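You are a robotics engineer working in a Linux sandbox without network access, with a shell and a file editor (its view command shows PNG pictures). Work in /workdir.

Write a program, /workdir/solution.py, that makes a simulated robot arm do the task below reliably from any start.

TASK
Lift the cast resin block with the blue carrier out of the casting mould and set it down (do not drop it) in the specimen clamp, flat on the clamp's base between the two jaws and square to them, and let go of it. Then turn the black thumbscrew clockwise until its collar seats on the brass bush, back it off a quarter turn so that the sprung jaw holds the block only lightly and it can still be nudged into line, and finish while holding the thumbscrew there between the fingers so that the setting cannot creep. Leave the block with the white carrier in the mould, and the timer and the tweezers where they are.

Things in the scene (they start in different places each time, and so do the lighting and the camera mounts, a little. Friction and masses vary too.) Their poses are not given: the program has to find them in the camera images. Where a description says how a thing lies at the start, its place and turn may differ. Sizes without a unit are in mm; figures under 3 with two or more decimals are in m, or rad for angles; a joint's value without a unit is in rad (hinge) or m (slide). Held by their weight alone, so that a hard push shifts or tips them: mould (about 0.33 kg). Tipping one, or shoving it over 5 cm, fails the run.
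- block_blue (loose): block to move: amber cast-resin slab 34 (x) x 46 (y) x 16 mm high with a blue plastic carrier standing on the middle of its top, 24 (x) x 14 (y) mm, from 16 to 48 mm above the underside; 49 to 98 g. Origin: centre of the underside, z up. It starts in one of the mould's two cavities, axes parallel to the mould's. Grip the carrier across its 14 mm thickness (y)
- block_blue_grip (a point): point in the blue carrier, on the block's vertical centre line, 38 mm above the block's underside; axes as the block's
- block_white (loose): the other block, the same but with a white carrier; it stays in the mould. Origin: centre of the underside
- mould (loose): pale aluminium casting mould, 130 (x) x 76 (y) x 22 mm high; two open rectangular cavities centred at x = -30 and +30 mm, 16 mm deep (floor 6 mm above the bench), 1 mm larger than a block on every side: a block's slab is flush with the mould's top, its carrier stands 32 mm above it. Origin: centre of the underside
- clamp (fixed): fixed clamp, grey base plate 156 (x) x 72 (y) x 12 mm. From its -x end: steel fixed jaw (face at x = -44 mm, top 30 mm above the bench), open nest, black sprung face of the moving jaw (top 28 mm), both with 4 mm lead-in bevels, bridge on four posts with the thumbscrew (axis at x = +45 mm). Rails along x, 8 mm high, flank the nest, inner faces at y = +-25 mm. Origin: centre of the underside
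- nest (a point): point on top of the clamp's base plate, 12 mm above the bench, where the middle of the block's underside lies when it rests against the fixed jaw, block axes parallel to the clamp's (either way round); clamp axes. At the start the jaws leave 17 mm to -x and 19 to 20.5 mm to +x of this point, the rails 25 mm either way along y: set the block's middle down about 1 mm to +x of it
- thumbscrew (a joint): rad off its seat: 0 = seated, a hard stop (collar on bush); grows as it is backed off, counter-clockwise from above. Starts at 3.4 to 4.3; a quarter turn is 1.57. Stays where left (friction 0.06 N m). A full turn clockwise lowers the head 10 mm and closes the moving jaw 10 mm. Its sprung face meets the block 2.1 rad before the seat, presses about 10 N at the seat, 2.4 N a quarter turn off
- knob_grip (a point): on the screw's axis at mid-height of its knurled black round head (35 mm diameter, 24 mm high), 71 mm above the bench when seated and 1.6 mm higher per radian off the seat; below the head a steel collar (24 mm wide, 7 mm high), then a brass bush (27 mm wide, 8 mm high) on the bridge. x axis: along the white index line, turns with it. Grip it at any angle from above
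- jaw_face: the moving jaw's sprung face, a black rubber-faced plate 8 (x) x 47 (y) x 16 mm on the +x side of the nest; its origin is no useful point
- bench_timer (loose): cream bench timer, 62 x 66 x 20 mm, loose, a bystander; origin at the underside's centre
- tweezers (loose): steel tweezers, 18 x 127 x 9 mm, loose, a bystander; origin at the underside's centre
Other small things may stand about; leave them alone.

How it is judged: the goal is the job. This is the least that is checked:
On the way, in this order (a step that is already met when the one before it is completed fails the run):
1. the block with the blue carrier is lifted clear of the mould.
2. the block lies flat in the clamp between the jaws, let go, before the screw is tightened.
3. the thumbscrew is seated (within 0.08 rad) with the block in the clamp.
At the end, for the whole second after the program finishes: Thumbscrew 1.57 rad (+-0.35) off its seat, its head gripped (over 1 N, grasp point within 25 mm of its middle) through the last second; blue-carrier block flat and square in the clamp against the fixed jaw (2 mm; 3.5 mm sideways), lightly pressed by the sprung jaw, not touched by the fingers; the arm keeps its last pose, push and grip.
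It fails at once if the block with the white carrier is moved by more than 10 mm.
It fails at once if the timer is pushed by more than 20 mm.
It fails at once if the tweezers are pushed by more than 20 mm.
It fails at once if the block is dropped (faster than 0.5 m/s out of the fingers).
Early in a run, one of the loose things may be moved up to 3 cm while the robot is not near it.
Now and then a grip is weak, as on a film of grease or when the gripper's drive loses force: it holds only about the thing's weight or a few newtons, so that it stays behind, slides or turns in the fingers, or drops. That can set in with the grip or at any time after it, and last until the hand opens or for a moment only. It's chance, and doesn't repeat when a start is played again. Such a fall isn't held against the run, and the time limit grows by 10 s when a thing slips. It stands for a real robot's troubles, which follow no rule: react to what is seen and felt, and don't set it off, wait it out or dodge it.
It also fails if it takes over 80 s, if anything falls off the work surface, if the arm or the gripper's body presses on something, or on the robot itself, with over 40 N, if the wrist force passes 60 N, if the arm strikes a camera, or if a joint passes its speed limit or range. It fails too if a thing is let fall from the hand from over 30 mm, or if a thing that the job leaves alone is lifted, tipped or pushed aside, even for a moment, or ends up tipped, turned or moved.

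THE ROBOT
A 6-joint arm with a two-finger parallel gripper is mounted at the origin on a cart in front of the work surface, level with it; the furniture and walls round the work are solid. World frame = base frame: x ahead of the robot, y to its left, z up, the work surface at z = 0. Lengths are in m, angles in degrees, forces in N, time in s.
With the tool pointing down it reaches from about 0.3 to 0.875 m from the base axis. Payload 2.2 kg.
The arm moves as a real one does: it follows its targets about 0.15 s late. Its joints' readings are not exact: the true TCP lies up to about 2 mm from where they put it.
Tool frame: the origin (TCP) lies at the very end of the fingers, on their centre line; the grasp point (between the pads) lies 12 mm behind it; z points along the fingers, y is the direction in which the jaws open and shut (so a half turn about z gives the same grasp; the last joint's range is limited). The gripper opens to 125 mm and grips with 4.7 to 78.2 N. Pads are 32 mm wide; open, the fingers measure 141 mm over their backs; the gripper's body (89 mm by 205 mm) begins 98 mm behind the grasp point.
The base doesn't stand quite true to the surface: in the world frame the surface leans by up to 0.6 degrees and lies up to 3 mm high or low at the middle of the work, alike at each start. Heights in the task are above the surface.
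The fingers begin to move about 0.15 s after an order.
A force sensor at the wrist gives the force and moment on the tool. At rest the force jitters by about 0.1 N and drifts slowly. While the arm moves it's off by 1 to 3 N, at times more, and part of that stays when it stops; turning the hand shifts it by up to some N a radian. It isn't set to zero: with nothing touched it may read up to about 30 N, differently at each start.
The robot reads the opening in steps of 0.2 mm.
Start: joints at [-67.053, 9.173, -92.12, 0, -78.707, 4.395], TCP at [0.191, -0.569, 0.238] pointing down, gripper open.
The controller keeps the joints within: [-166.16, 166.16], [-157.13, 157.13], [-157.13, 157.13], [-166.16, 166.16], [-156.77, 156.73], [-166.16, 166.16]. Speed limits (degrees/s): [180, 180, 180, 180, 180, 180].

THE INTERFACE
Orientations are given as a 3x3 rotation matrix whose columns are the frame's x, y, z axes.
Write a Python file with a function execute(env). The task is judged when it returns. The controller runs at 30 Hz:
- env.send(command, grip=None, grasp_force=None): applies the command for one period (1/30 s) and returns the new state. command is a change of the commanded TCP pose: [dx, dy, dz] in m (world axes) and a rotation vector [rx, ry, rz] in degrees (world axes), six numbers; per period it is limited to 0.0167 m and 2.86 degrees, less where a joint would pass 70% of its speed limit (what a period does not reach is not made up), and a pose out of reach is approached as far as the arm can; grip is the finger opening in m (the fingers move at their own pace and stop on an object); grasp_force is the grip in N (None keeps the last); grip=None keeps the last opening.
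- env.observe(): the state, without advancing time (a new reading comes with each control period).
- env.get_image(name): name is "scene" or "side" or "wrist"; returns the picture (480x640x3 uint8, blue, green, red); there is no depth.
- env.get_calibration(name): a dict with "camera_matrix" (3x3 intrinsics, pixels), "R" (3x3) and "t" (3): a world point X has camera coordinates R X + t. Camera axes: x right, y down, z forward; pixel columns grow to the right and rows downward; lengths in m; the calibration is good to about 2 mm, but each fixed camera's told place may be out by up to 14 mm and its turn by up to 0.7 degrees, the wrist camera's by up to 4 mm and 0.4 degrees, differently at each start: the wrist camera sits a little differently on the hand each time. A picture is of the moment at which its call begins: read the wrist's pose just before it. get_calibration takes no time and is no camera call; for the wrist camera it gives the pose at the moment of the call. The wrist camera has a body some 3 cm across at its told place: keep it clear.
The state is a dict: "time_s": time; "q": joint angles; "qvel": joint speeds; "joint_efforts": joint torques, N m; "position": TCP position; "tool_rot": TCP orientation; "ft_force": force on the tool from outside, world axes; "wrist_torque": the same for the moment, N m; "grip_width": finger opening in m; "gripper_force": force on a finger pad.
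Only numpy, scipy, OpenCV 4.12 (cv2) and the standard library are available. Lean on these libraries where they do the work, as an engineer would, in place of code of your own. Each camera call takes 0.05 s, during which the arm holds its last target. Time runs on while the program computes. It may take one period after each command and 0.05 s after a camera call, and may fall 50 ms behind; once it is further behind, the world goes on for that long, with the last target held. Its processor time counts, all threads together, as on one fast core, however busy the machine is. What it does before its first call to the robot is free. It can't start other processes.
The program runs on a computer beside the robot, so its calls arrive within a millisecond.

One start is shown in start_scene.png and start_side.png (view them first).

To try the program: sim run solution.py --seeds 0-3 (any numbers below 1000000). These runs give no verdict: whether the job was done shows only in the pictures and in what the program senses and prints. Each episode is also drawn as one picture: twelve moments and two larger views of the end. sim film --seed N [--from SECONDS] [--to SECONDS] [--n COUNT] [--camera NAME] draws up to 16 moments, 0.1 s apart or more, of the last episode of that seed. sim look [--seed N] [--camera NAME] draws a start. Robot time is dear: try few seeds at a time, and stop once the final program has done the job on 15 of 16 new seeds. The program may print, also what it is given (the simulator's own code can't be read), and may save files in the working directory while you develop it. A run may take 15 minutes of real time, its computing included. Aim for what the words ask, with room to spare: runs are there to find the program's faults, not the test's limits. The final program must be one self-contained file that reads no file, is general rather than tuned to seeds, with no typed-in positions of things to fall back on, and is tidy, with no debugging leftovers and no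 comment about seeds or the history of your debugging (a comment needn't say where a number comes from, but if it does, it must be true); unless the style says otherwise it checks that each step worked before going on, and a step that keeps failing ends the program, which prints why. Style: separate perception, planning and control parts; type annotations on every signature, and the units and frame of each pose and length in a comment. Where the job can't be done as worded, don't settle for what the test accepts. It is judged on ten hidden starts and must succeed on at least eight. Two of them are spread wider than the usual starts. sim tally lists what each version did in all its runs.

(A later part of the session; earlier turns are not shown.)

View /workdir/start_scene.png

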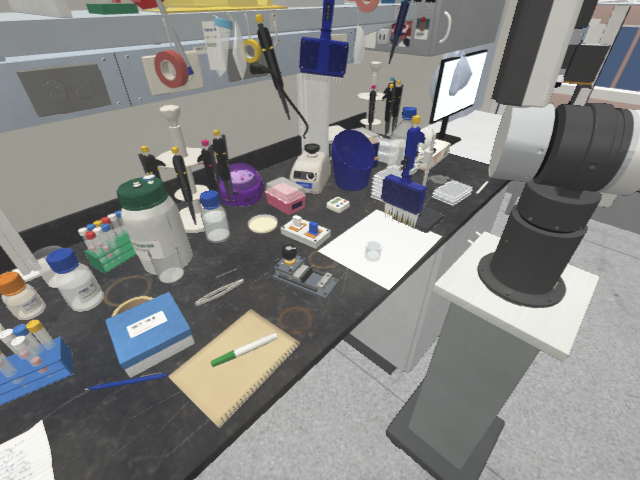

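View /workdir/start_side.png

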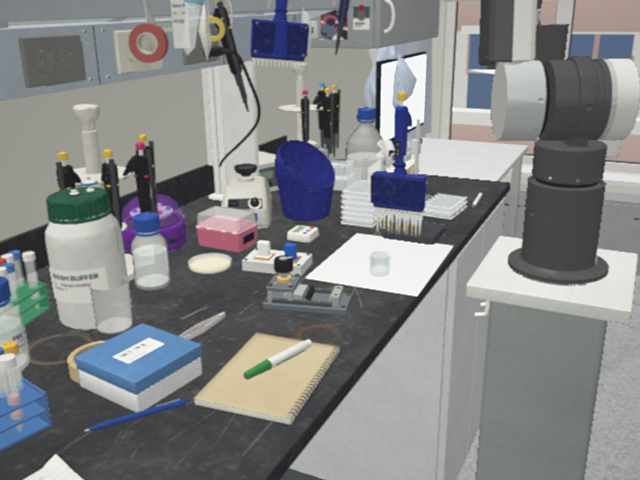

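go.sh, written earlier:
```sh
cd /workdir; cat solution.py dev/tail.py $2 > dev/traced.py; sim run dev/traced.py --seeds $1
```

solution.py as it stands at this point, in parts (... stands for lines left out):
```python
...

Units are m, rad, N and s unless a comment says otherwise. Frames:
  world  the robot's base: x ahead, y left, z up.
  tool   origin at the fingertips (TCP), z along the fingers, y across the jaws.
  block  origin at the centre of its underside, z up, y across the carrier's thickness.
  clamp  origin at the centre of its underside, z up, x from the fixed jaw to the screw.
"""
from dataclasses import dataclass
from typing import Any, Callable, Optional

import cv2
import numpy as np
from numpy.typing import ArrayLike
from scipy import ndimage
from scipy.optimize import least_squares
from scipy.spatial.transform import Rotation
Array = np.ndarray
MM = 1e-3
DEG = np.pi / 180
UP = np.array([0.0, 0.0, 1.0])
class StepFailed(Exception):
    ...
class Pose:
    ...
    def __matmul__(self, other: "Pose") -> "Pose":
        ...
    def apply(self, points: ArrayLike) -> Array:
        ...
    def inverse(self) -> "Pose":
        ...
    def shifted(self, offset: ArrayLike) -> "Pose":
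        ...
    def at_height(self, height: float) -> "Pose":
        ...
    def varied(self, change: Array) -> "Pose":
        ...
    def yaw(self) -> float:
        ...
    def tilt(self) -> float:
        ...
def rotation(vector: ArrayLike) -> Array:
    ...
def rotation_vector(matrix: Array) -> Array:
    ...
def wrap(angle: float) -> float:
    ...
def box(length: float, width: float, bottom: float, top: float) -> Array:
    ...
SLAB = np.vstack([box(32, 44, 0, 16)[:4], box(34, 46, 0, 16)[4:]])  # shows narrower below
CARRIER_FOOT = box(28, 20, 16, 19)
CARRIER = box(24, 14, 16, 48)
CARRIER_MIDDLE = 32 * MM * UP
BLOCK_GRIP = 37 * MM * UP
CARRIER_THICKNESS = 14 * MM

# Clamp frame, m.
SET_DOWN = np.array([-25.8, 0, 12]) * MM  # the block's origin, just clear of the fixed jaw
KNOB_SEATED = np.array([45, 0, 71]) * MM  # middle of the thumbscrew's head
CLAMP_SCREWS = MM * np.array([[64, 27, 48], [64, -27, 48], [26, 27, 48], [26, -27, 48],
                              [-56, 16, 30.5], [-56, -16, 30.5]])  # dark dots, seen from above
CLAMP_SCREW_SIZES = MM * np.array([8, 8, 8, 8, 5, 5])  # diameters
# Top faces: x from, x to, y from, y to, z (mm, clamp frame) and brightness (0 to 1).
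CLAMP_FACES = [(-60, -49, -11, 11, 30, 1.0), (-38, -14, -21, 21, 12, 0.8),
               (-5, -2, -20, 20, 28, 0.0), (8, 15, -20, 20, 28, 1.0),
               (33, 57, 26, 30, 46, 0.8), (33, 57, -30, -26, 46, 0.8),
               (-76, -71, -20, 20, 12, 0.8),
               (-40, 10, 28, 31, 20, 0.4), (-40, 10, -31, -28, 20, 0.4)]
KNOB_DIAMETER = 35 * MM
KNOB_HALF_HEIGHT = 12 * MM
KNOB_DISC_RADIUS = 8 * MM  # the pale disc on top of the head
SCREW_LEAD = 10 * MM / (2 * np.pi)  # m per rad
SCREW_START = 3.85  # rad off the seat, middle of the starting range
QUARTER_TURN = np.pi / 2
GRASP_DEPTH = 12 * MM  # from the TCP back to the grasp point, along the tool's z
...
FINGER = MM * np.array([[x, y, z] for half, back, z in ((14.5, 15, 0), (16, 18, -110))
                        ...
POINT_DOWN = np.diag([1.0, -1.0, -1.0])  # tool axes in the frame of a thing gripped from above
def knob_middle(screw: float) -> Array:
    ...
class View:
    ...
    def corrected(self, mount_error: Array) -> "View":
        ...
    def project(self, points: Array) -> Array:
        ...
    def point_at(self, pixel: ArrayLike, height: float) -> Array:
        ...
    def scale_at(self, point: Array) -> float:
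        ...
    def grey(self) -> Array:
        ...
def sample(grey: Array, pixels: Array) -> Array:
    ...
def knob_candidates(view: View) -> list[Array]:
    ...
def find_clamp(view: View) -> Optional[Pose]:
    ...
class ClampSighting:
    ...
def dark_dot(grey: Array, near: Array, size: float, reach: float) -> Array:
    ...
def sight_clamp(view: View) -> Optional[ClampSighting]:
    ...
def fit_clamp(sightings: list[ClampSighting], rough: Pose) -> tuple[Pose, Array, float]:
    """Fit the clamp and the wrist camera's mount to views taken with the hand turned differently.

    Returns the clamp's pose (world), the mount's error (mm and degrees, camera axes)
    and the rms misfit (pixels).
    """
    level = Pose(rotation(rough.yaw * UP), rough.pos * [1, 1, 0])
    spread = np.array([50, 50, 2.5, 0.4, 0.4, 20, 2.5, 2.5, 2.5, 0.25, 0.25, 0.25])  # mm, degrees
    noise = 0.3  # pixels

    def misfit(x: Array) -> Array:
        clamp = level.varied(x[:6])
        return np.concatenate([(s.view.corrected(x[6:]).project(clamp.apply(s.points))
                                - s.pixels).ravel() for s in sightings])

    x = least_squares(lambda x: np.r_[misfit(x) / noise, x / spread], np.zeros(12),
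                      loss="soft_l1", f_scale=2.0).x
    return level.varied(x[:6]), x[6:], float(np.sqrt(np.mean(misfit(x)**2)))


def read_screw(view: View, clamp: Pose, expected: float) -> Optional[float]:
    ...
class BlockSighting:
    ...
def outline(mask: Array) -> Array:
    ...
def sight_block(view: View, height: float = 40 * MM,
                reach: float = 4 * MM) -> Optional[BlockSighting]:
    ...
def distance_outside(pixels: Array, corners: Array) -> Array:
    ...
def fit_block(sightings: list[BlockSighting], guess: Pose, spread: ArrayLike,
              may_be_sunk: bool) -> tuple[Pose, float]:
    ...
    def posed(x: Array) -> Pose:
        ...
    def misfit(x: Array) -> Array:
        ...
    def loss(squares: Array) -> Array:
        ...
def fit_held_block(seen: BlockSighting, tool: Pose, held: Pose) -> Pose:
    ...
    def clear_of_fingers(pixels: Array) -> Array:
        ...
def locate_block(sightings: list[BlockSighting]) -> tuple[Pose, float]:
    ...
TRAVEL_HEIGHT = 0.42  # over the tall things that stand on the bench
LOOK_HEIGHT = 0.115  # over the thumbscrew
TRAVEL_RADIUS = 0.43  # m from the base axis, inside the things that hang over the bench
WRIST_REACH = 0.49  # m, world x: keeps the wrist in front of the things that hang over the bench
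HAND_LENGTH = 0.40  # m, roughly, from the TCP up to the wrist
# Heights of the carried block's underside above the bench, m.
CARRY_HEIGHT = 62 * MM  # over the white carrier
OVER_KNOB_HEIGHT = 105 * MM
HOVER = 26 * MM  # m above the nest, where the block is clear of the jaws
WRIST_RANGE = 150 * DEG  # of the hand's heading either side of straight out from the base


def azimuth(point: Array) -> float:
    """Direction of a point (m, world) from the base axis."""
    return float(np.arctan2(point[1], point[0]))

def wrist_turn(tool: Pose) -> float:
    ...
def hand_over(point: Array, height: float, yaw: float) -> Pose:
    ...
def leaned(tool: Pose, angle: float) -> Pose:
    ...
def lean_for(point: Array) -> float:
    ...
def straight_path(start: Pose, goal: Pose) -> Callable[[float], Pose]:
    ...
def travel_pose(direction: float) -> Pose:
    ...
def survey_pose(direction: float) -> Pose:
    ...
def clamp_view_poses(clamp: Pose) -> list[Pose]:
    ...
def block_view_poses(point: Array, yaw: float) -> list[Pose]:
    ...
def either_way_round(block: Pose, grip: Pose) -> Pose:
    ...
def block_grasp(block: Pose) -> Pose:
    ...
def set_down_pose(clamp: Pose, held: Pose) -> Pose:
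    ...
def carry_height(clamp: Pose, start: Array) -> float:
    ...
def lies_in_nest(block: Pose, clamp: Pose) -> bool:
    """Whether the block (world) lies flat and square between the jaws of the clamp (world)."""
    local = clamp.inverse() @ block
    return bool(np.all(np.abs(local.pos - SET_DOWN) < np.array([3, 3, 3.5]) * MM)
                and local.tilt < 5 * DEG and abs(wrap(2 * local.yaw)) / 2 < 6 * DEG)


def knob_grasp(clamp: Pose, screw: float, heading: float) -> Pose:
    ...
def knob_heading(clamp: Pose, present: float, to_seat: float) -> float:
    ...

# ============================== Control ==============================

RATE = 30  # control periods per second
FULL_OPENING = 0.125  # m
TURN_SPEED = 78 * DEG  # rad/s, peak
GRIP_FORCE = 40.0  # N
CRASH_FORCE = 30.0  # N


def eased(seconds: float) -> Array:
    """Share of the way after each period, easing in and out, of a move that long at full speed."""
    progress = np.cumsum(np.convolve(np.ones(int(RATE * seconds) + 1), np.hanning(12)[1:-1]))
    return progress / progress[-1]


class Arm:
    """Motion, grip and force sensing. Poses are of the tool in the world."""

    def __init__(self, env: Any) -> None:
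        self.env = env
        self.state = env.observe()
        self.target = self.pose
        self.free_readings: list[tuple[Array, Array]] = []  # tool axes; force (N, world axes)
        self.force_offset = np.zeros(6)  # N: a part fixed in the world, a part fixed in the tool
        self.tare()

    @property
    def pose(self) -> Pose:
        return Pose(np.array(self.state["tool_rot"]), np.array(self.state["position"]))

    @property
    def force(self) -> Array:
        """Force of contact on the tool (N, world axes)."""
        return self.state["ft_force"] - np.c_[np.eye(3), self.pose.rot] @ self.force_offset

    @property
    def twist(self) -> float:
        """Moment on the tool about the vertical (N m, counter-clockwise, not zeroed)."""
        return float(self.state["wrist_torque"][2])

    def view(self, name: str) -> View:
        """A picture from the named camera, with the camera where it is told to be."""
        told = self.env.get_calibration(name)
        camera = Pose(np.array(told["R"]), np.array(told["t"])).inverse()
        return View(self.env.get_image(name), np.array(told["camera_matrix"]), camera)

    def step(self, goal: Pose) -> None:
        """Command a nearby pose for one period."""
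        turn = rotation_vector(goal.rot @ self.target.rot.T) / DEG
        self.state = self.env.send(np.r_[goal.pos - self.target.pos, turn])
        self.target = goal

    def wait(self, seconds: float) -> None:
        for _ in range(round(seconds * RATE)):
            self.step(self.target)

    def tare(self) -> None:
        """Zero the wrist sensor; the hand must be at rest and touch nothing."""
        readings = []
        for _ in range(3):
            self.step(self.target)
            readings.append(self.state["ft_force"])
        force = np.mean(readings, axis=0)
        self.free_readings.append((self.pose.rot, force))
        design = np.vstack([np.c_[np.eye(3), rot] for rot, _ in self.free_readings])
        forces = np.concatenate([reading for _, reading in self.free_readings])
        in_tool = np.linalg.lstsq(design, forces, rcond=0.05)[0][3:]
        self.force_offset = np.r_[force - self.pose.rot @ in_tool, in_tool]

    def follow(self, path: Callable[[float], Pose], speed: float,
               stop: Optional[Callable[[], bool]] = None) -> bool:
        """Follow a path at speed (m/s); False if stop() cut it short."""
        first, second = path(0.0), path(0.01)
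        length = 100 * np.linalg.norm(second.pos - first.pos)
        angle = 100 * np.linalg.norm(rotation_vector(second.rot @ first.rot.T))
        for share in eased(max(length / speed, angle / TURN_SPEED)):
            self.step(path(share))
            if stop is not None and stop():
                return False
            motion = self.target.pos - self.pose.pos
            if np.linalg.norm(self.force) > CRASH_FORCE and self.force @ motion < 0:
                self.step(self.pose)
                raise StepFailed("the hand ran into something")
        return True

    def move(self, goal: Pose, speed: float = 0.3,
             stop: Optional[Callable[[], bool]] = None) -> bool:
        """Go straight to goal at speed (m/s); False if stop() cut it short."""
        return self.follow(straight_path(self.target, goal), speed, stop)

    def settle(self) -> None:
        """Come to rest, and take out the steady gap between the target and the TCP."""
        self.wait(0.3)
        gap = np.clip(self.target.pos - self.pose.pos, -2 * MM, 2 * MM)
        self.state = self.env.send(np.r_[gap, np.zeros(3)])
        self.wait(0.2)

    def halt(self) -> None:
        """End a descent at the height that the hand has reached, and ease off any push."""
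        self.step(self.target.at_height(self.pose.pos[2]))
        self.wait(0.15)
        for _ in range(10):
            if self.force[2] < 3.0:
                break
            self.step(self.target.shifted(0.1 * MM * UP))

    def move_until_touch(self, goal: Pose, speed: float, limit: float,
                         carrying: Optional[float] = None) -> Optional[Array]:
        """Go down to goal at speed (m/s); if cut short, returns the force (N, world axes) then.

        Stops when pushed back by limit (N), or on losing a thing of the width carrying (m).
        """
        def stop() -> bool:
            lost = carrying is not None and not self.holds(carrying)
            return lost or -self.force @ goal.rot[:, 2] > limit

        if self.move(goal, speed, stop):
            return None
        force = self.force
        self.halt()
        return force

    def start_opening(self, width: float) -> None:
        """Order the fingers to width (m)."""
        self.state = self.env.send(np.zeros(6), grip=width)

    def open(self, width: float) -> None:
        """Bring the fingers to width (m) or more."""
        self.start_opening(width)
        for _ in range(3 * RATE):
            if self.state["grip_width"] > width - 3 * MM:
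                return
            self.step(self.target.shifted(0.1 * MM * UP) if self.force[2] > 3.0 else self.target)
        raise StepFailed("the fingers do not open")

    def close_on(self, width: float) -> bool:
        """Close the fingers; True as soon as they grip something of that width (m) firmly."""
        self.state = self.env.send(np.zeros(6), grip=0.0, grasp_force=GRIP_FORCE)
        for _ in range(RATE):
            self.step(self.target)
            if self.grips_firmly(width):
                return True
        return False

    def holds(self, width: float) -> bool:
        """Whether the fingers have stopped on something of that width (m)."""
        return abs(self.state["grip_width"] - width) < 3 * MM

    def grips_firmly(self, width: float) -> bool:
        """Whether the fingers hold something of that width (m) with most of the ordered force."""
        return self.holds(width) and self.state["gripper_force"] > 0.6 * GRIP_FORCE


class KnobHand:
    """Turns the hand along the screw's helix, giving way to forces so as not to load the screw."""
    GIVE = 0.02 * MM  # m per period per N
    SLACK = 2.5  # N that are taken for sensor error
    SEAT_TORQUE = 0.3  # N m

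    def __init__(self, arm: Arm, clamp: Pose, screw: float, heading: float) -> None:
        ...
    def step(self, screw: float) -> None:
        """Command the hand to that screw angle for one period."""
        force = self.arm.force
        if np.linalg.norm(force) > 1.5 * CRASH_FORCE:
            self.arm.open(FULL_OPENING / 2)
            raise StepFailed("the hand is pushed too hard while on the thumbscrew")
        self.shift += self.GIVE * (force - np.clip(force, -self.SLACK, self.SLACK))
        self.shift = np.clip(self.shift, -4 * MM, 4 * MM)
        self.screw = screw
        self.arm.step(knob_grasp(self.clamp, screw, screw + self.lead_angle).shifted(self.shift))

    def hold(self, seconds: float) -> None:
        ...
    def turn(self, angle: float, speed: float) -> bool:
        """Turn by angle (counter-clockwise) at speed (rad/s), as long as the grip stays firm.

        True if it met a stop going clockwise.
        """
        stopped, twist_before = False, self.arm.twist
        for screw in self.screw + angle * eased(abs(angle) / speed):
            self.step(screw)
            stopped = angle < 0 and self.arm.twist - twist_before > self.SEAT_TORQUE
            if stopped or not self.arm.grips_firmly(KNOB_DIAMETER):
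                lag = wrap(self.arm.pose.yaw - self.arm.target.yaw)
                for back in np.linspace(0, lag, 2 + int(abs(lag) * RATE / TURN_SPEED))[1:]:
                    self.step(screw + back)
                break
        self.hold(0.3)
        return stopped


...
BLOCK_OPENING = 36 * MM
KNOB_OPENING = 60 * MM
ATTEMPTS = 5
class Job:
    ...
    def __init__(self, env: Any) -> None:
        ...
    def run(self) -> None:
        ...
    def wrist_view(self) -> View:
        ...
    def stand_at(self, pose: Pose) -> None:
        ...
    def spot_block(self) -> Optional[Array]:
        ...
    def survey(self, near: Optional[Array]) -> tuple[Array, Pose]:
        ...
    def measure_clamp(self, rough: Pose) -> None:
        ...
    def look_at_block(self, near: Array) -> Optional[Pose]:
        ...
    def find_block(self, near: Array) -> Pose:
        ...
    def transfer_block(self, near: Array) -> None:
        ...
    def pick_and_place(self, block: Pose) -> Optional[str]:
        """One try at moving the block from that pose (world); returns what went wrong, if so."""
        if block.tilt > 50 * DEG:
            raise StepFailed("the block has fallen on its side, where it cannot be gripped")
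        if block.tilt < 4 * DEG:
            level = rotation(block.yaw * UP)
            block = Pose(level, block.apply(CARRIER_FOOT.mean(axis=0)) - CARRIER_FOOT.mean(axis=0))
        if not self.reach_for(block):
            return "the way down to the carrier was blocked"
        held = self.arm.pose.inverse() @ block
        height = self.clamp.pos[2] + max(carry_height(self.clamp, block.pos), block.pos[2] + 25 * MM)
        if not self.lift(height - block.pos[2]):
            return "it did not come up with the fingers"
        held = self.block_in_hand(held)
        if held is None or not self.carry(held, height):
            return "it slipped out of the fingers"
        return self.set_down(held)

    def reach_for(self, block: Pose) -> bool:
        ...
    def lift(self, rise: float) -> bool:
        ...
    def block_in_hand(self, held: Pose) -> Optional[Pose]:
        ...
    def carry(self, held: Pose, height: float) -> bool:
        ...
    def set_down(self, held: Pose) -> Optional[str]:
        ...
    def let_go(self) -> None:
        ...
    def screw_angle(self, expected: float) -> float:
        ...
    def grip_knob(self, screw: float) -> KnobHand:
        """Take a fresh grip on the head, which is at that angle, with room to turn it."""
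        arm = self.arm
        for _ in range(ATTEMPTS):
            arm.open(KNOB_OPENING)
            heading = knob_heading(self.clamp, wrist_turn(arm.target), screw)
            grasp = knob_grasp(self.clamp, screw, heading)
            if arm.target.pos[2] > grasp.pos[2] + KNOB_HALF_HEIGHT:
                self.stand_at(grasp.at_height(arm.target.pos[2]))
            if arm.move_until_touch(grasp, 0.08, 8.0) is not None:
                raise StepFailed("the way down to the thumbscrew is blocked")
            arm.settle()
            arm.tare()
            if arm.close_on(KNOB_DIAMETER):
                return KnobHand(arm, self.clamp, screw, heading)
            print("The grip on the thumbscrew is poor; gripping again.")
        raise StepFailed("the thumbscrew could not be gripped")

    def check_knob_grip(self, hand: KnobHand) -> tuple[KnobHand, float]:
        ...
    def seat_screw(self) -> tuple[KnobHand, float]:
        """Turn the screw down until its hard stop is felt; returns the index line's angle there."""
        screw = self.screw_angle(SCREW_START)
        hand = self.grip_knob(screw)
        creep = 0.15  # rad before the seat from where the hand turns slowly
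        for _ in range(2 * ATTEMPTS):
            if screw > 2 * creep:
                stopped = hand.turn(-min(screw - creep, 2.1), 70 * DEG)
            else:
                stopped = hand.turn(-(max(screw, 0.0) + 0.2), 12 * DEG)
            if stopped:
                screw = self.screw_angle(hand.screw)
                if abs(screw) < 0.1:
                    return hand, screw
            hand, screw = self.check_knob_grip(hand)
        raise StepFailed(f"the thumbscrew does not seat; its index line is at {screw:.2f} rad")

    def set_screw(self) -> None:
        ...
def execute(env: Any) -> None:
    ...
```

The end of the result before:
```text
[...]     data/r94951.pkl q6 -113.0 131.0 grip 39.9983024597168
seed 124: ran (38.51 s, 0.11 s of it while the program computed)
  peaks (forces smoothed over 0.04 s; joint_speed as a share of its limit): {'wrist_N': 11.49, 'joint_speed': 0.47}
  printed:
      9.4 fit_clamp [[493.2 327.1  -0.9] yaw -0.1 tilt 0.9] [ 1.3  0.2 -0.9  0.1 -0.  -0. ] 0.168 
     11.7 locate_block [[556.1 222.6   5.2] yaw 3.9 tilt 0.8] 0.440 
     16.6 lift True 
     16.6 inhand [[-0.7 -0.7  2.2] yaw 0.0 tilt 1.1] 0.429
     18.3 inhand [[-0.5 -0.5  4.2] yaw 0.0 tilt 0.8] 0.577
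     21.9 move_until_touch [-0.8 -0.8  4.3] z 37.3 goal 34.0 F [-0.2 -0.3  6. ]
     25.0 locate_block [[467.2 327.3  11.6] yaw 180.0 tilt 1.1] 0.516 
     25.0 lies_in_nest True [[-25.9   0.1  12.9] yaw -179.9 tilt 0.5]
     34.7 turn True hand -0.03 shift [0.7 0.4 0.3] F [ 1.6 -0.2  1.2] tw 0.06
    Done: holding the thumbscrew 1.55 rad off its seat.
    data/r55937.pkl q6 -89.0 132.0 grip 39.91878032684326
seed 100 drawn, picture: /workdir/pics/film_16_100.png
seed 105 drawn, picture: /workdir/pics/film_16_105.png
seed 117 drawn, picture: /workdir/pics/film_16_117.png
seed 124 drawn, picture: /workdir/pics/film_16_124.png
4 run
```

```bash
cd /workdir; python3 - <<'E'
s=open('solution.py').read()
def rep(a,b):
    global s
    assert s.count(a)==1,a
    s=s.replace(a,b)
rep("[3, 3, 3.5]","[3, 3.2, 4.5]");rep("local.tilt < 5 * DEG","local.tilt < LEVEL")
rep("block.tilt < 4 * DEG","block.tilt < LEVEL")
rep("WRIST_RANGE =","LEVEL = 5.5 * DEG  # a block seen to tilt less than this lies flat; on a rail it tilts about 10\nWRIST_RANGE =")
rep("2.5, 0.4, 0.4, 20","2.5, 0.15, 0.15, 20")
rep("[[64, 27, 48], [64, -27, 48], [26, 27, 48], [26, -27, 48],","[[64, 27, 47.5], [64, -27, 47.5], [26, 27, 47.5], [26, -27, 47.5],")
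open('solution.py','w').write(s)
E
cat > dev/inj.py <<'E'

def inject(e):
    n=int(open('data/case').read());open('data/case','w').write(str(n+1))
    off,yaw=[((0,-12,0),0),((-9,0,0),10),((-10,75,-12),40),((14,5,0),0),((0,-45,-12),0)][n%5];print('case',n,off,yaw)
    G=globals();G.setdefault('_sd',Job.set_down);first=[True]
    def sd(self,held):
        if not first[0]: return G['_sd'](self,held)
        first[0]=False;a=self.arm
        g=self.clamp@Pose(rotation(yaw*DEG*UP),SET_DOWN+np.array(off)*MM);g=either_way_round(g,held.inverse())
        a.move(g.at_height(a.target.pos[2]),.2);a.wait(.2);a.tare();a.move_until_touch(g.shifted(-2*MM*UP),.03,4);return 'staged'
    Job.set_down=sd
    send=e.send;st={'n':0,'on':False};at=[30,130,190,100,160][n%5]
    def s2(c,**k):
        if k.get('grip'): st['on']=False
        o=e.observe()
        if abs(o['grip_width']-.035)<.002 and o['gripper_force']>30:
            st['n']+=1
            if st['n']==at: st['on']=True;k['grip']=.0372;print('knob slip',e.t)
        r=send(c,**k)
        return dict(r,gripper_force=40.) if st['on'] else r
    e.send=s2
    return e
E
for i in 0 1 2; do echo $i > data/case; bash dev/go.sh 10$((i+1)) dev/inj.py | grep -v -E "until_touch None|inhand"; done
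```

```text
seed 101: ran (57.08 s, 0.1 s of it while the program computed)
  peaks (forces smoothed over 0.04 s; joint_speed as a share of its limit): {'wrist_N': 10.0, 'joint_speed': 0.46}
  printed:
    case 0 (0, -12, 0) 0
      9.5 fit_clamp [[472.1 413.6  -0.1] yaw -11.7 tilt 0.2] [ 1.1 -0.9 -0.3  0.1 -0.1 -0. ] 0.295 
     12.0 locate_block [[501.6 235.4   7.6] yaw 177.7 tilt 0.4] 0.405 
     16.3 lift True 
     20.4 move_until_touch [-0.9  0.1  5.8] z 45.9 goal 34.9 F [-0.6 -0.2  6.2]
     23.5 locate_block [[444.7 405.7  19.2] yaw 168.6 tilt 12.8] 0.548 
     23.5 lies_in_nest False [[-25.1 -13.3  19.4] yaw -179.7 tilt 12.7]
    The block is not in the clamp: staged.
     27.6 lift True 
     31.7 move_until_touch [-0.6 -0.   4. ] z 38.7 goal 33.7 F [0.1 0.1 6. ]
     34.8 locate_block [[447.3 419.   14.1] yaw 168.6 tilt 1.6] 0.497 
     34.8 lies_in_nest True [[-25.4   0.3  14.2] yaw -179.7 tilt 1.5]
     34.8 screw_angle 3.491 
    knob slip 40.0833
     41.5 turn False hand 1.39 shift [ 0.  0. -0.] F [-0.3 -0.4  0.2] tw -0.53
     41.5 screw_angle 2.496 
    The thumbscrew slipped in the fingers; gripping again.
     43.9 screw_angle 2.496 
     45.3 turn True hand 1.68 shift [ 0.   0.  -0.2] F [-0.3  1.6  0.5] tw -0.77
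     45.3 screw_angle 1.658 
     45.3 screw_angle 1.658 
     46.4 turn True hand 1.39 shift [0.  0.  0.1] F [-1.2  1.6  3.2] tw -0.58
     46.4 screw_angle 1.361 
     46.4 screw_angle 1.379 
     47.4 turn True hand 1.17 shift [0.  0.2 0.3] F [-0.7  3.4  0.3] tw -0.40
     47.4 screw_angle 1.152 
     47.4 screw_angle 1.169 
     48.4 turn True hand 0.96 shift [0.  1.2 0.3] F [-1.2  4.2 -1.4] tw -0.21
     48.4 screw_angle 0.942 
     48.4 screw_angle 0.942 
     49.4 turn True hand 0.74 shift [-0.   2.   0.3] F [-2.5  3.9 -2. ] tw -0.04
     49.4 screw_angle 0.698 
     49.4 screw_angle 0.698 
     50.4 turn True hand 0.53 shift [-0.   2.1  0.2] F [-1.3  2.1 -2.5] tw 0.15
     50.4 screw_angle 0.506 
     50.4 screw_angle 0.506 
     51.4 turn True hand 0.32 shift [-0.   2.1 -0.2] F [ 0.4 -0.4 -2.3] tw 0.30
     51.4 screw_angle 0.297 
     51.4 screw_angle 0.297 
     53.2 turn True hand 0.07 shift [-0.   0.4 -0.2] F [ 0.5 -4.8  3.4] tw 0.48
     53.2 screw_angle 0.052 
     55.4 turn False hand 1.64 shift [-0.  -2.4  0.3] F [ 0.5 -0.2 -0.7] tw -0.75
     55.7 screw_angle 1.623 
    Done: holding the thumbscrew 1.57 rad off its seat.
    data/r85669.pkl q6 -89.0 126.0 grip 39.9990177154541
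seed 101 drawn, picture: /workdir/pics/film_17_101.png
1 run
seed 102: ran (28.39 s, 0.14 s of it while the program computed)
  peaks (forces smoothed over 0.04 s; joint_speed as a share of its limit): {'wrist_N': 10.94, 'joint_speed': 0.51}
  printed:
    case 1 (-9, 0, 0) 10
     10.5 fit_clamp [[386.  379.3  -1.9] yaw 8.3 tilt 0.4] [ 2.2  2.4 -1.4 -0.1 -0.2 -0. ] 0.245 
     13.1 locate_block [[571.3 210.6   3.4] yaw 0.2 tilt 0.4] 0.411 
     18.0 lift True 
     23.8 move_until_touch [-3.  -2.  15.4] z 53.4 goal 34.0 F [0.1 0.6 3.5]
     26.9 locate_block [[351.8 373.5  27.1] yaw 15.9 tilt 66.2] 0.515 
     26.9 lies_in_nest False [[-34.4  -0.8  29.3] yaw 7.8 tilt 66.6]
    The block is not in the clamp: staged.
    Stopped: the block has fallen on its side, where it cannot be gripped.
    data/r23693.pkl q6 -89.0 68.0 grip 0.0
seed 102 drawn, picture: /workdir/pics/film_18_102.png
1 run
seed 103: ran (55.35 s)
  peaks (forces smoothed over 0.04 s; joint_speed as a share of its limit): {'wrist_N': 9.56, 'joint_speed': 0.45}
  printed:
    case 2 (-10, 75, -12) 40
      9.5 fit_clamp [[422.3 467.2  -0.8] yaw 4.5 tilt 0.1] [-0.7 -0.6 -0.9  0.1 -0.  -0. ] 0.374 
     12.5 locate_block [[567.3 187.5   4.9] yaw 172.3 tilt 0.4] 0.466 
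     16.8 lift True 
     22.5 move_until_touch [-3.2 -1.2 10.8] z 33.8 goal 23.7 F [-0.9 -0.3  4.9]
     25.9 locate_block [[381.6 539.1   9.3] yaw 44.3 tilt 0.5] 0.409 
     25.9 lies_in_nest False [[-34.8  74.9  10.1] yaw 39.8 tilt 0.4]
    The block is not in the clamp: staged.
     30.5 lift True 
     35.1 move_until_touch [-1.  -0.5  4.9] z 36.9 goal 33.2 F [-1.3 -0.9  6.9]
     38.2 locate_block [[397.1 463.8  11.2] yaw 4.8 tilt 1.5] 0.447 
     38.2 lies_in_nest True [[-25.3  -1.4  12. ] yaw 0.3 tilt 1.5]
     38.2 screw_angle 3.560 
     44.8 turn False hand 1.46 shift [0.  0.  0.2] F [-2.2  2.2  2.7] tw 0.12
     44.8 screw_angle 1.449 
     46.5 turn False hand 0.16 shift [-0.3  1.1  0.2] F [-1.2  3.1  0. ] tw 0.12
     46.5 screw_angle 0.157 
     48.0 turn True hand -0.02 shift [-0.3  1.4 -0.1] F [-0.5  2.8 -2.6] tw 0.41
     48.0 screw_angle -0.017 
    knob slip 48.9
     50.2 turn False hand 1.56 shift [-0.3  1.5 -0.1] F [-0.2 -0.3  0.2] tw 0.05
     50.5 screw_angle 0.663 
    The thumbscrew slipped in the fingers; gripping again.
     52.1 screw_angle 0.646 
     53.7 turn False hand 1.57 shift [-0.   0.3 -0.2] F [-1.6  3.2 -3.2] tw 0.01
     54.0 screw_angle 1.571 
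    Done: holding the thumbscrew 1.59 rad off its seat.
    data/r98656.pkl q6 -89.0 130.0 grip 40.000378489494324
seed 103 drawn, picture: /workdir/pics/film_19_103.png
1 run
```

```bash
cd /workdir; python3 - <<'E'
import pickle,numpy as np,cv2
np.set_printoptions(precision=2,suppress=True)
rows=[]
for f in('85669','04200','55937'):
    sh,log=pickle.load(open(f'data/r{f}.pkl','rb'));o=np.full((400,1800,3),255,'u1')
    t=np.array([l[0]['time_s'] for l in log]);cv2.line(o,(0,200),(1800,200),(200,200,200))
    for y,c in(([l[0]['wrist_torque'][2]*150 for l in log],(0,0,255)),([l[0]['q'][5] for l in log],(255,0,0)),([l[0]['joint_efforts'][5]*150 for l in log],(0,160,0))):
        cv2.polylines(o,[np.c_[t*31,200-np.array(y)].astype('i4')],False,c)
    rows.append(o)
cv2.imwrite('pics/m.png',np.vstack(rows))
sh,log=pickle.load(open('data/r23693.pkl','rb'));cv2.imwrite('pics/m2.png',np.hstack([cv2.resize(s[2][20:320,170:470],None,fx=2,fy=2) for s in sh[-2:]]))
E
```

View /workdir/pics/m.png

View /workdir/pics/m2.png

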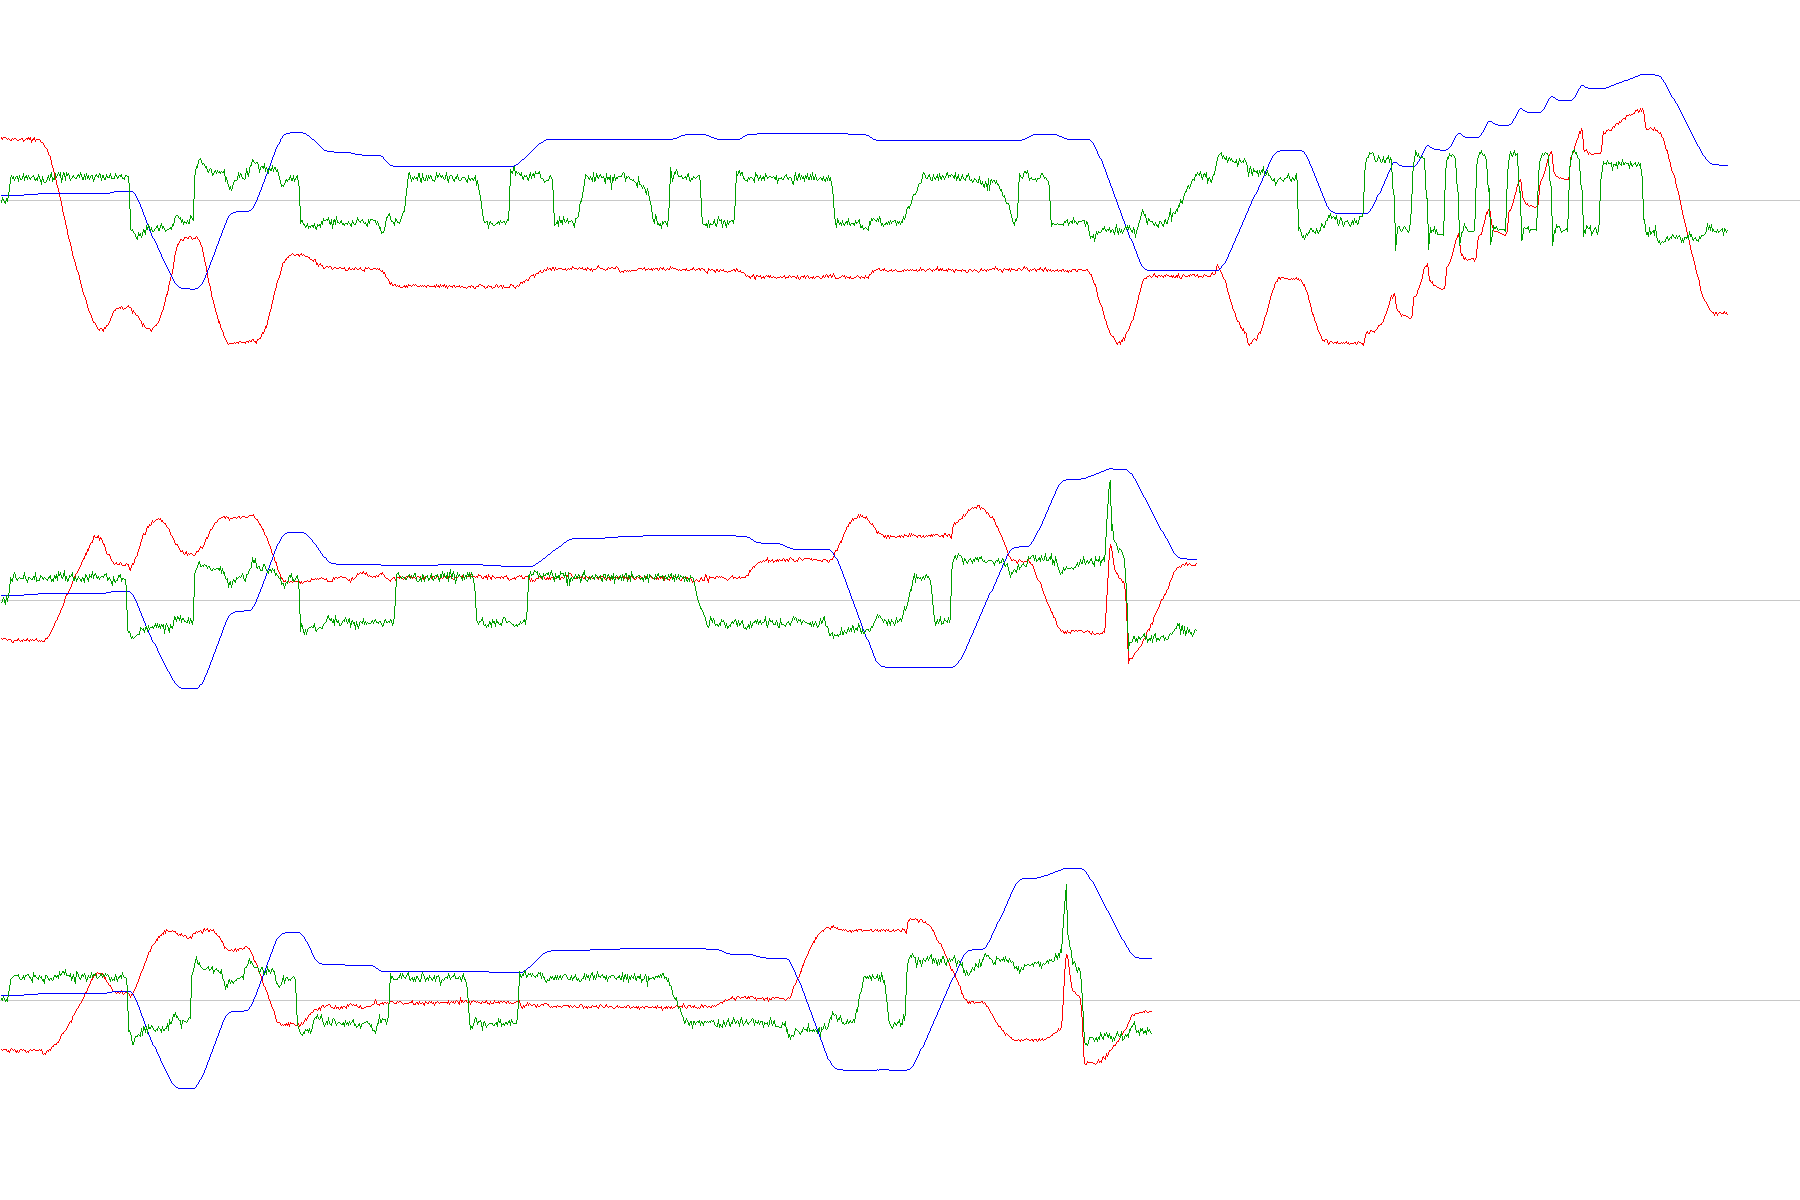

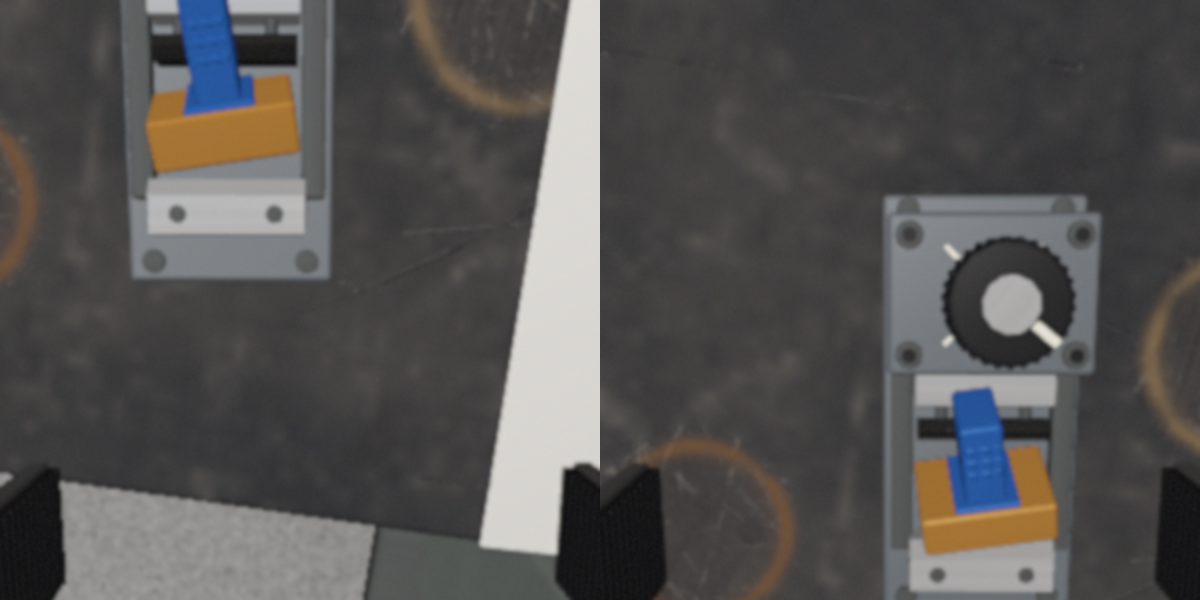

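```bash
cd /workdir; python3 - <<'E'
s=open('solution.py').read()
def rep(a,b):
    global s
    assert s.count(a)==1,a
    s=s.replace(a,b)
def between(a,b,new):
    global s
    i=s.index(a);j=s.index(b,i);s=s[:i]+new+s[j:]
rep("from dataclasses","from collections import deque\nfrom dataclasses")
rep("    SEAT_TORQUE = 0.3  # N m\n","    SEAT_TORQUE = 0.25  # N m of sudden rise\n    TORQUE_DRIFT = 2.0  # N m per rad turned that are taken for sensor error\n")
between("        stopped, twist_before","            if stopped or not",'''        stopped, recent = False, deque([(self.screw, self.arm.twist)], maxlen=6)
        for screw in self.screw + angle * eased(abs(angle) / speed):
            self.step(screw)
            screw_before, twist_before = recent[0]
            rise = self.arm.twist - twist_before - self.TORQUE_DRIFT * abs(screw - screw_before)
            recent.append((screw, self.arm.twist))
            stopped = angle < 0 and rise > self.SEAT_TORQUE
''')
rep("deque([(self.screw, self.arm.twist)]","deque([(self.arm.pose.yaw, self.arm.twist)]")
rep('''            screw_before, twist_before = recent[0]
            rise = self.arm.twist - twist_before - self.TORQUE_DRIFT * abs(screw - screw_before)
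            recent.append((screw, self.arm.twist))
            stopped = angle < 0 and rise > self.SEAT_TORQUE
''','''            recent.append((self.arm.pose.yaw, self.arm.twist))
            turned, rise = np.subtract(recent[-1], recent[0])
            stopped = angle < 0 and rise > self.SEAT_TORQUE + self.TORQUE_DRIFT * abs(wrap(turned))
''')
rep("maxlen=6","maxlen=7")
rep("if abs(screw) < 0.1:","if abs(screw) < 0.07:")
between("        for share in eased(max(","                self.step(self.pose)",'''        recent = deque([self.force], maxlen=8)
        for share in eased(max(length / speed, angle / TURN_SPEED)):
            self.step(path(share))
            if stop is not None and stop():
                return False
            recent.append(self.force)
            if np.linalg.norm(recent[-1]) - np.linalg.norm(recent[0]) > CRASH_FORCE:
''')
rep("CRASH_FORCE = 30.0  # N","CRASH_FORCE = 22.0  # N of sudden rise")
rep("> 1.5 * CRASH_FORCE","> self.OVERLOAD")
rep("    SEAT_TORQUE =","    OVERLOAD = 45.0  # N\n    SEAT_TORQUE =")
rep('''            if arm.move_until_touch(grasp, 0.08, 8.0) is not None:
                raise StepFailed("the way down to the thumbscrew is blocked")
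''','''                if arm.move_until_touch(grasp, 0.08, 10.0) is not None:
                    raise StepFailed("the way down to the thumbscrew is blocked")
            else:
                arm.move(grasp)
''')
open('solution.py','w').write(s)
t=open('dev/tail.py').read()
t+='''        closed=False;firm=False;weak=[]
        for st,c,k in rec.log:
            if k.get('grip') is not None:
                if weak: print('WEAK grip at %.1f w %.0f: from %.1f to %.1f force %.1f last width %.0f'%(t0,w0,weak[0][0],weak[-1][0],np.median([w[1] for w in weak]),weak[-1][2]*1e3))
                closed=k['grip']==0;firm=False;weak=[]
            if closed and not firm and st['gripper_force']>30: firm=True;t0=st['time_s'];w0=st['grip_width']*1e3
            if firm and st['gripper_force']<24: weak.append((st['time_s'],st['gripper_force'],st['grip_width']))
'''
open('dev/tail.py','w').write(t)
E
bash dev/go.sh 101,200-206 | grep -v -E "screw_angle|turn False|until_touch None|drawn|lift True"
```

```text
seed 101: ran (38.15 s, 0.05 s of it while the program computed)
  peaks (forces smoothed over 0.04 s; joint_speed as a share of its limit): {'wrist_N': 6.26, 'joint_speed': 0.45}
  printed:
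      9.5 fit_clamp [[472.1 413.6  -0.1] yaw -11.7 tilt 0.2] [ 1.1 -0.9 -0.3  0.1 -0.1 -0. ] 0.295 
     12.0 locate_block [[501.6 235.4   7.6] yaw 177.7 tilt 0.4] 0.405 
     16.3 inhand [[ 0.9  0.5 -0.8] yaw 0.0 tilt 1.3] 0.302
     18.2 inhand [[0.3 0.3 1.4] yaw 0.0 tilt 0.4] 0.269
     21.4 move_until_touch [-0.8 -0.3  5.2] z 37.9 goal 33.9 F [-0.5 -0.4  4.9]
     24.5 locate_block [[447.2 419.2  14.2] yaw 168.8 tilt 1.8] 0.505 
     24.5 lies_in_nest True [[-25.5   0.5  14.3] yaw -179.5 tilt 1.6]
     34.3 turn True hand -0.01 shift [-0.2  0.4 -0. ] F [ 0.9  2.6 -1.7] tw 1.02
    Done: holding the thumbscrew 1.55 rad off its seat.
    data/r85669.pkl q6 -89.0 130.0 grip 39.992626905441284
seed 200: ran (38.93 s, 0.06 s of it while the program computed)
  peaks (forces smoothed over 0.04 s; joint_speed as a share of its limit): {'wrist_N': 8.49, 'joint_speed': 0.45}
  printed:
      9.4 fit_clamp [[495.9 405.3  -1. ] yaw 11.0 tilt 0.2] [ 2.8  1.8 -0.6 -0.1 -0.  -0. ] 0.181 
     12.0 locate_block [[557.5 232.8   4.9] yaw 171.0 tilt 0.3] 0.441 
     16.4 inhand [[0.1 0.6 1.1] yaw 0.0 tilt 0.2] 0.205
     18.4 inhand [[0.1 0.4 1.7] yaw 0.0 tilt 0.1] 0.090
     21.6 move_until_touch [-0.4 -0.4  4.1] z 36.6 goal 34.2 F [-0.2  0.1  2.5]
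     24.8 locate_block [[470.6 400.2  12.1] yaw 11.2 tilt 1.1] 0.599 
     24.8 lies_in_nest True [[-25.8  -0.2  13.2] yaw 0.1 tilt 1.1]
     35.1 turn True hand -0.02 shift [-0.   0.5 -0.1] F [1.  0.6 0. ] tw -0.16
    Done: holding the thumbscrew 1.55 rad off its seat.
    data/r19718.pkl q6 -97.0 130.0 grip 39.98596787452698
seed 201: ran (40.26 s, 0.06 s of it while the program computed)
  peaks (forces smoothed over 0.04 s; joint_speed as a share of its limit): {'wrist_N': 6.18, 'joint_speed': 0.45}
  printed:
      9.4 fit_clamp [[442.5 370.5  -1. ] yaw 2.4 tilt 0.3] [ 2.   0.7 -0.9  0.  -0.2 -0. ] 0.234 
     11.9 locate_block [[493.  202.7   3.7] yaw 0.8 tilt 0.4] 0.478 
    The grip on the carrier is weak; putting it back to grip again.
     17.5 inhand [[-0.8 -0.2  3.3] yaw 0.0 tilt 1.2] 0.345
     19.4 inhand [[-0.5  0.   4.5] yaw 0.0 tilt 0.7] 0.241
     22.9 move_until_touch [-0.5 -0.6  4.6] z 33.8 goal 32.7 F [-0.2 -0.2  3.6]
     26.1 locate_block [[415.7 369.1  10.9] yaw 2.0 tilt 0.9] 0.529 
     26.1 lies_in_nest True [[-26.8  -0.3  12.1] yaw -0.4 tilt 0.8]
     36.4 turn True hand -0.01 shift [-0.1  1.8 -0.1] F [ 2.9 -1.3 -2.9] tw 0.52
    Done: holding the thumbscrew 1.55 rad off its seat.
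    data/r66302.pkl q6 -96.0 131.0 grip 39.984689354896545
    WEAK grip at 15.1 w 14: from 15.2 to 15.8 force 6.4 last width 14
seed 202: ran (39.09 s, 0.06 s of it while the program computed)
  peaks (forces smoothed over 0.04 s; joint_speed as a share of its limit): {'wrist_N': 13.22, 'joint_speed': 0.48}
  printed:
      9.6 fit_clamp [[441.9 462.3  -1.3] yaw 6.9 tilt 0.3] [ 3.  -1.5 -1.7  0.1 -0.1 -0. ] 0.221 
     12.0 locate_block [[442.6 324.6   4.2] yaw 174.6 tilt 0.6] 0.439 
     16.4 inhand [[0.3 0.4 3.1] yaw 0.0 tilt 0.5] 0.483
     18.1 inhand [[0.3 0.1 3.2] yaw 0.0 tilt 0.4] 0.199
     21.4 move_until_touch [-0.8 -0.8  5. ] z 34.5 goal 32.3 F [-0.8 -0.6  5.4]
     24.5 locate_block [[416.  459.6  10.6] yaw 7.2 tilt 1.0] 0.386 
     24.5 lies_in_nest True [[-25.9   0.5  12.1] yaw 0.3 tilt 0.9]
     35.3 turn True hand -0.03 shift [-0.   0.3 -0.3] F [0.1 1.2 0.9] tw 0.48
    Done: holding the thumbscrew 1.57 rad off its seat.
    data/r57847.pkl q6 -107.0 131.0 grip 39.98681902885437
seed 203: ran (39.26 s, 0.12 s of it while the program computed)
  peaks (forces smoothed over 0.04 s; joint_speed as a share of its limit): {'wrist_N': 6.01, 'joint_speed': 0.45}
  printed:
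      9.4 fit_clamp [[494.3 402.2  -2.3] yaw -10.5 tilt 0.1] [ 0.5  0.4 -2.2 -0.1  0.   0. ] 0.312 
     12.1 locate_block [[497.7 184.7   4.1] yaw 174.3 tilt 0.9] 0.368 
     16.4 inhand [[0.6 0.4 0.9] yaw 0.0 tilt 0.9] 0.303
     18.5 inhand [[-0.   0.2  3.1] yaw 0.0 tilt 0.0] 0.230
     21.8 move_until_touch [-0.7 -0.3  4.7] z 34.1 goal 31.6 F [-0.5 -0.5  5. ]
     24.9 locate_block [[469.5 406.9  10.7] yaw 169.9 tilt 2.3] 0.584 
     24.9 lies_in_nest True [[-25.2   0.2  13. ] yaw -179.6 tilt 2.2]
     35.4 turn True hand -0.02 shift [-0.3  0.8  0. ] F [ 2.6  0.7 -2.3] tw 0.58
    Done: holding the thumbscrew 1.57 rad off its seat.
    data/r07327.pkl q6 -93.0 130.0 grip 39.9979430437088
seed 204: ran (39.75 s, 0.12 s of it while the program computed)
  peaks (forces smoothed over 0.04 s; joint_speed as a share of its limit): {'wrist_N': 5.2, 'joint_speed': 0.45}
  printed:
      9.5 fit_clamp [[477.7 446.6  -1.2] yaw 11.6 tilt 0.2] [ 2.5  0.7 -1.   0.1 -0.  -0. ] 0.171 
     12.3 locate_block [[502.3 223.8   4.6] yaw 169.8 tilt 0.3] 0.441 
     16.8 inhand [[0.7 0.4 0.9] yaw 0.0 tilt 1.1] 0.385
     18.9 inhand [[-0.1  0.3  3. ] yaw 0.0 tilt 0.2] 0.307
     22.3 move_until_touch [-0.8 -0.2  4.6] z 34.8 goal 32.8 F [-0.7 -0.2  5.9]
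     25.4 locate_block [[453.1 441.9  11.3] yaw 12.0 tilt 2.0] 0.557 
     25.4 lies_in_nest True [[-25.    0.3  12.6] yaw 0.4 tilt 1.9]
     35.9 turn True hand -0.02 shift [-0.1  0.3 -0.1] F [ 0.7  2.  -0.9] tw 0.38
    Done: holding the thumbscrew 1.55 rad off its seat.
    data/r49764.pkl q6 -101.0 130.0 grip 39.990214705467224
seed 205: ran (41.88 s, 0.06 s of it while the program computed)
  peaks (forces smoothed over 0.04 s; joint_speed as a share of its limit): {'wrist_N': 9.42, 'joint_speed': 0.52}
  printed:
     10.4 fit_clamp [[417.1 354.9   0.7] yaw -9.0 tilt 0.1] [ 2.9  3.1  1.3 -0.1 -0.  -0. ] 0.223 
     12.9 locate_block [[499.9 174.3   5.9] yaw 170.6 tilt 1.0] 0.422 
     17.7 inhand [[ 0.4 -0.3  0.6] yaw -0.0 tilt 0.7] 0.326
     19.8 inhand [[-0.1 -0.   2. ] yaw -0.0 tilt 0.1] 0.376
     23.8 move_until_touch [-1.  -0.7  5. ] z 36.2 goal 34.6 F [-0.6 -0.5  3.9]
     26.9 locate_block [[391.5 359.2  12.1] yaw 170.9 tilt 0.9] 0.472 
     26.9 lies_in_nest True [[-26.    0.2  11.5] yaw 179.9 tilt 0.8]
     38.0 turn True hand -0.01 shift [-0.   1.4 -0.7] F [ 2.5 -2.9 -0.7] tw 0.27
    Done: holding the thumbscrew 1.55 rad off its seat.
    data/r62401.pkl q6 -117.0 131.0 grip 39.99338507652283
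seed 206: ran (37.99 s, 0.06 s of it while the program computed)
  peaks (forces smoothed over 0.04 s; joint_speed as a share of its limit): {'wrist_N': 6.0, 'joint_speed': 0.51}
  printed:
      9.6 fit_clamp [[406.2 454.4  -1.1] yaw 7.3 tilt 0.2] [ 2.1  2.3 -0.6 -0.1 -0.1 -0. ] 0.218 
     12.1 locate_block [[366.3 326.2   4.4] yaw 169.2 tilt 0.8] 0.472 
     16.5 inhand [[0.3 1.  2.6] yaw 0.0 tilt 0.5] 0.677
     18.1 inhand [[0.3 0.6 2.2] yaw 0.0 tilt 0.4] 0.273
     21.4 move_until_touch [-0.1 -0.7  4.4] z 34.7 goal 32.6 F [ 0.  -0.5  2.7]
     24.6 locate_block [[381.  450.8  12.5] yaw 7.7 tilt 2.0] 0.396 
     24.6 lies_in_nest True [[-25.3  -0.4  13.7] yaw 0.4 tilt 1.8]
     34.2 turn True hand -0.02 shift [-0.1  0.3 -0.2] F [ 1.   2.9 -2.2] tw 0.95
    Done: holding the thumbscrew 1.54 rad off its seat.
    data/r94781.pkl q6 -89.0 131.0 grip 39.994112849235535
8 run
```

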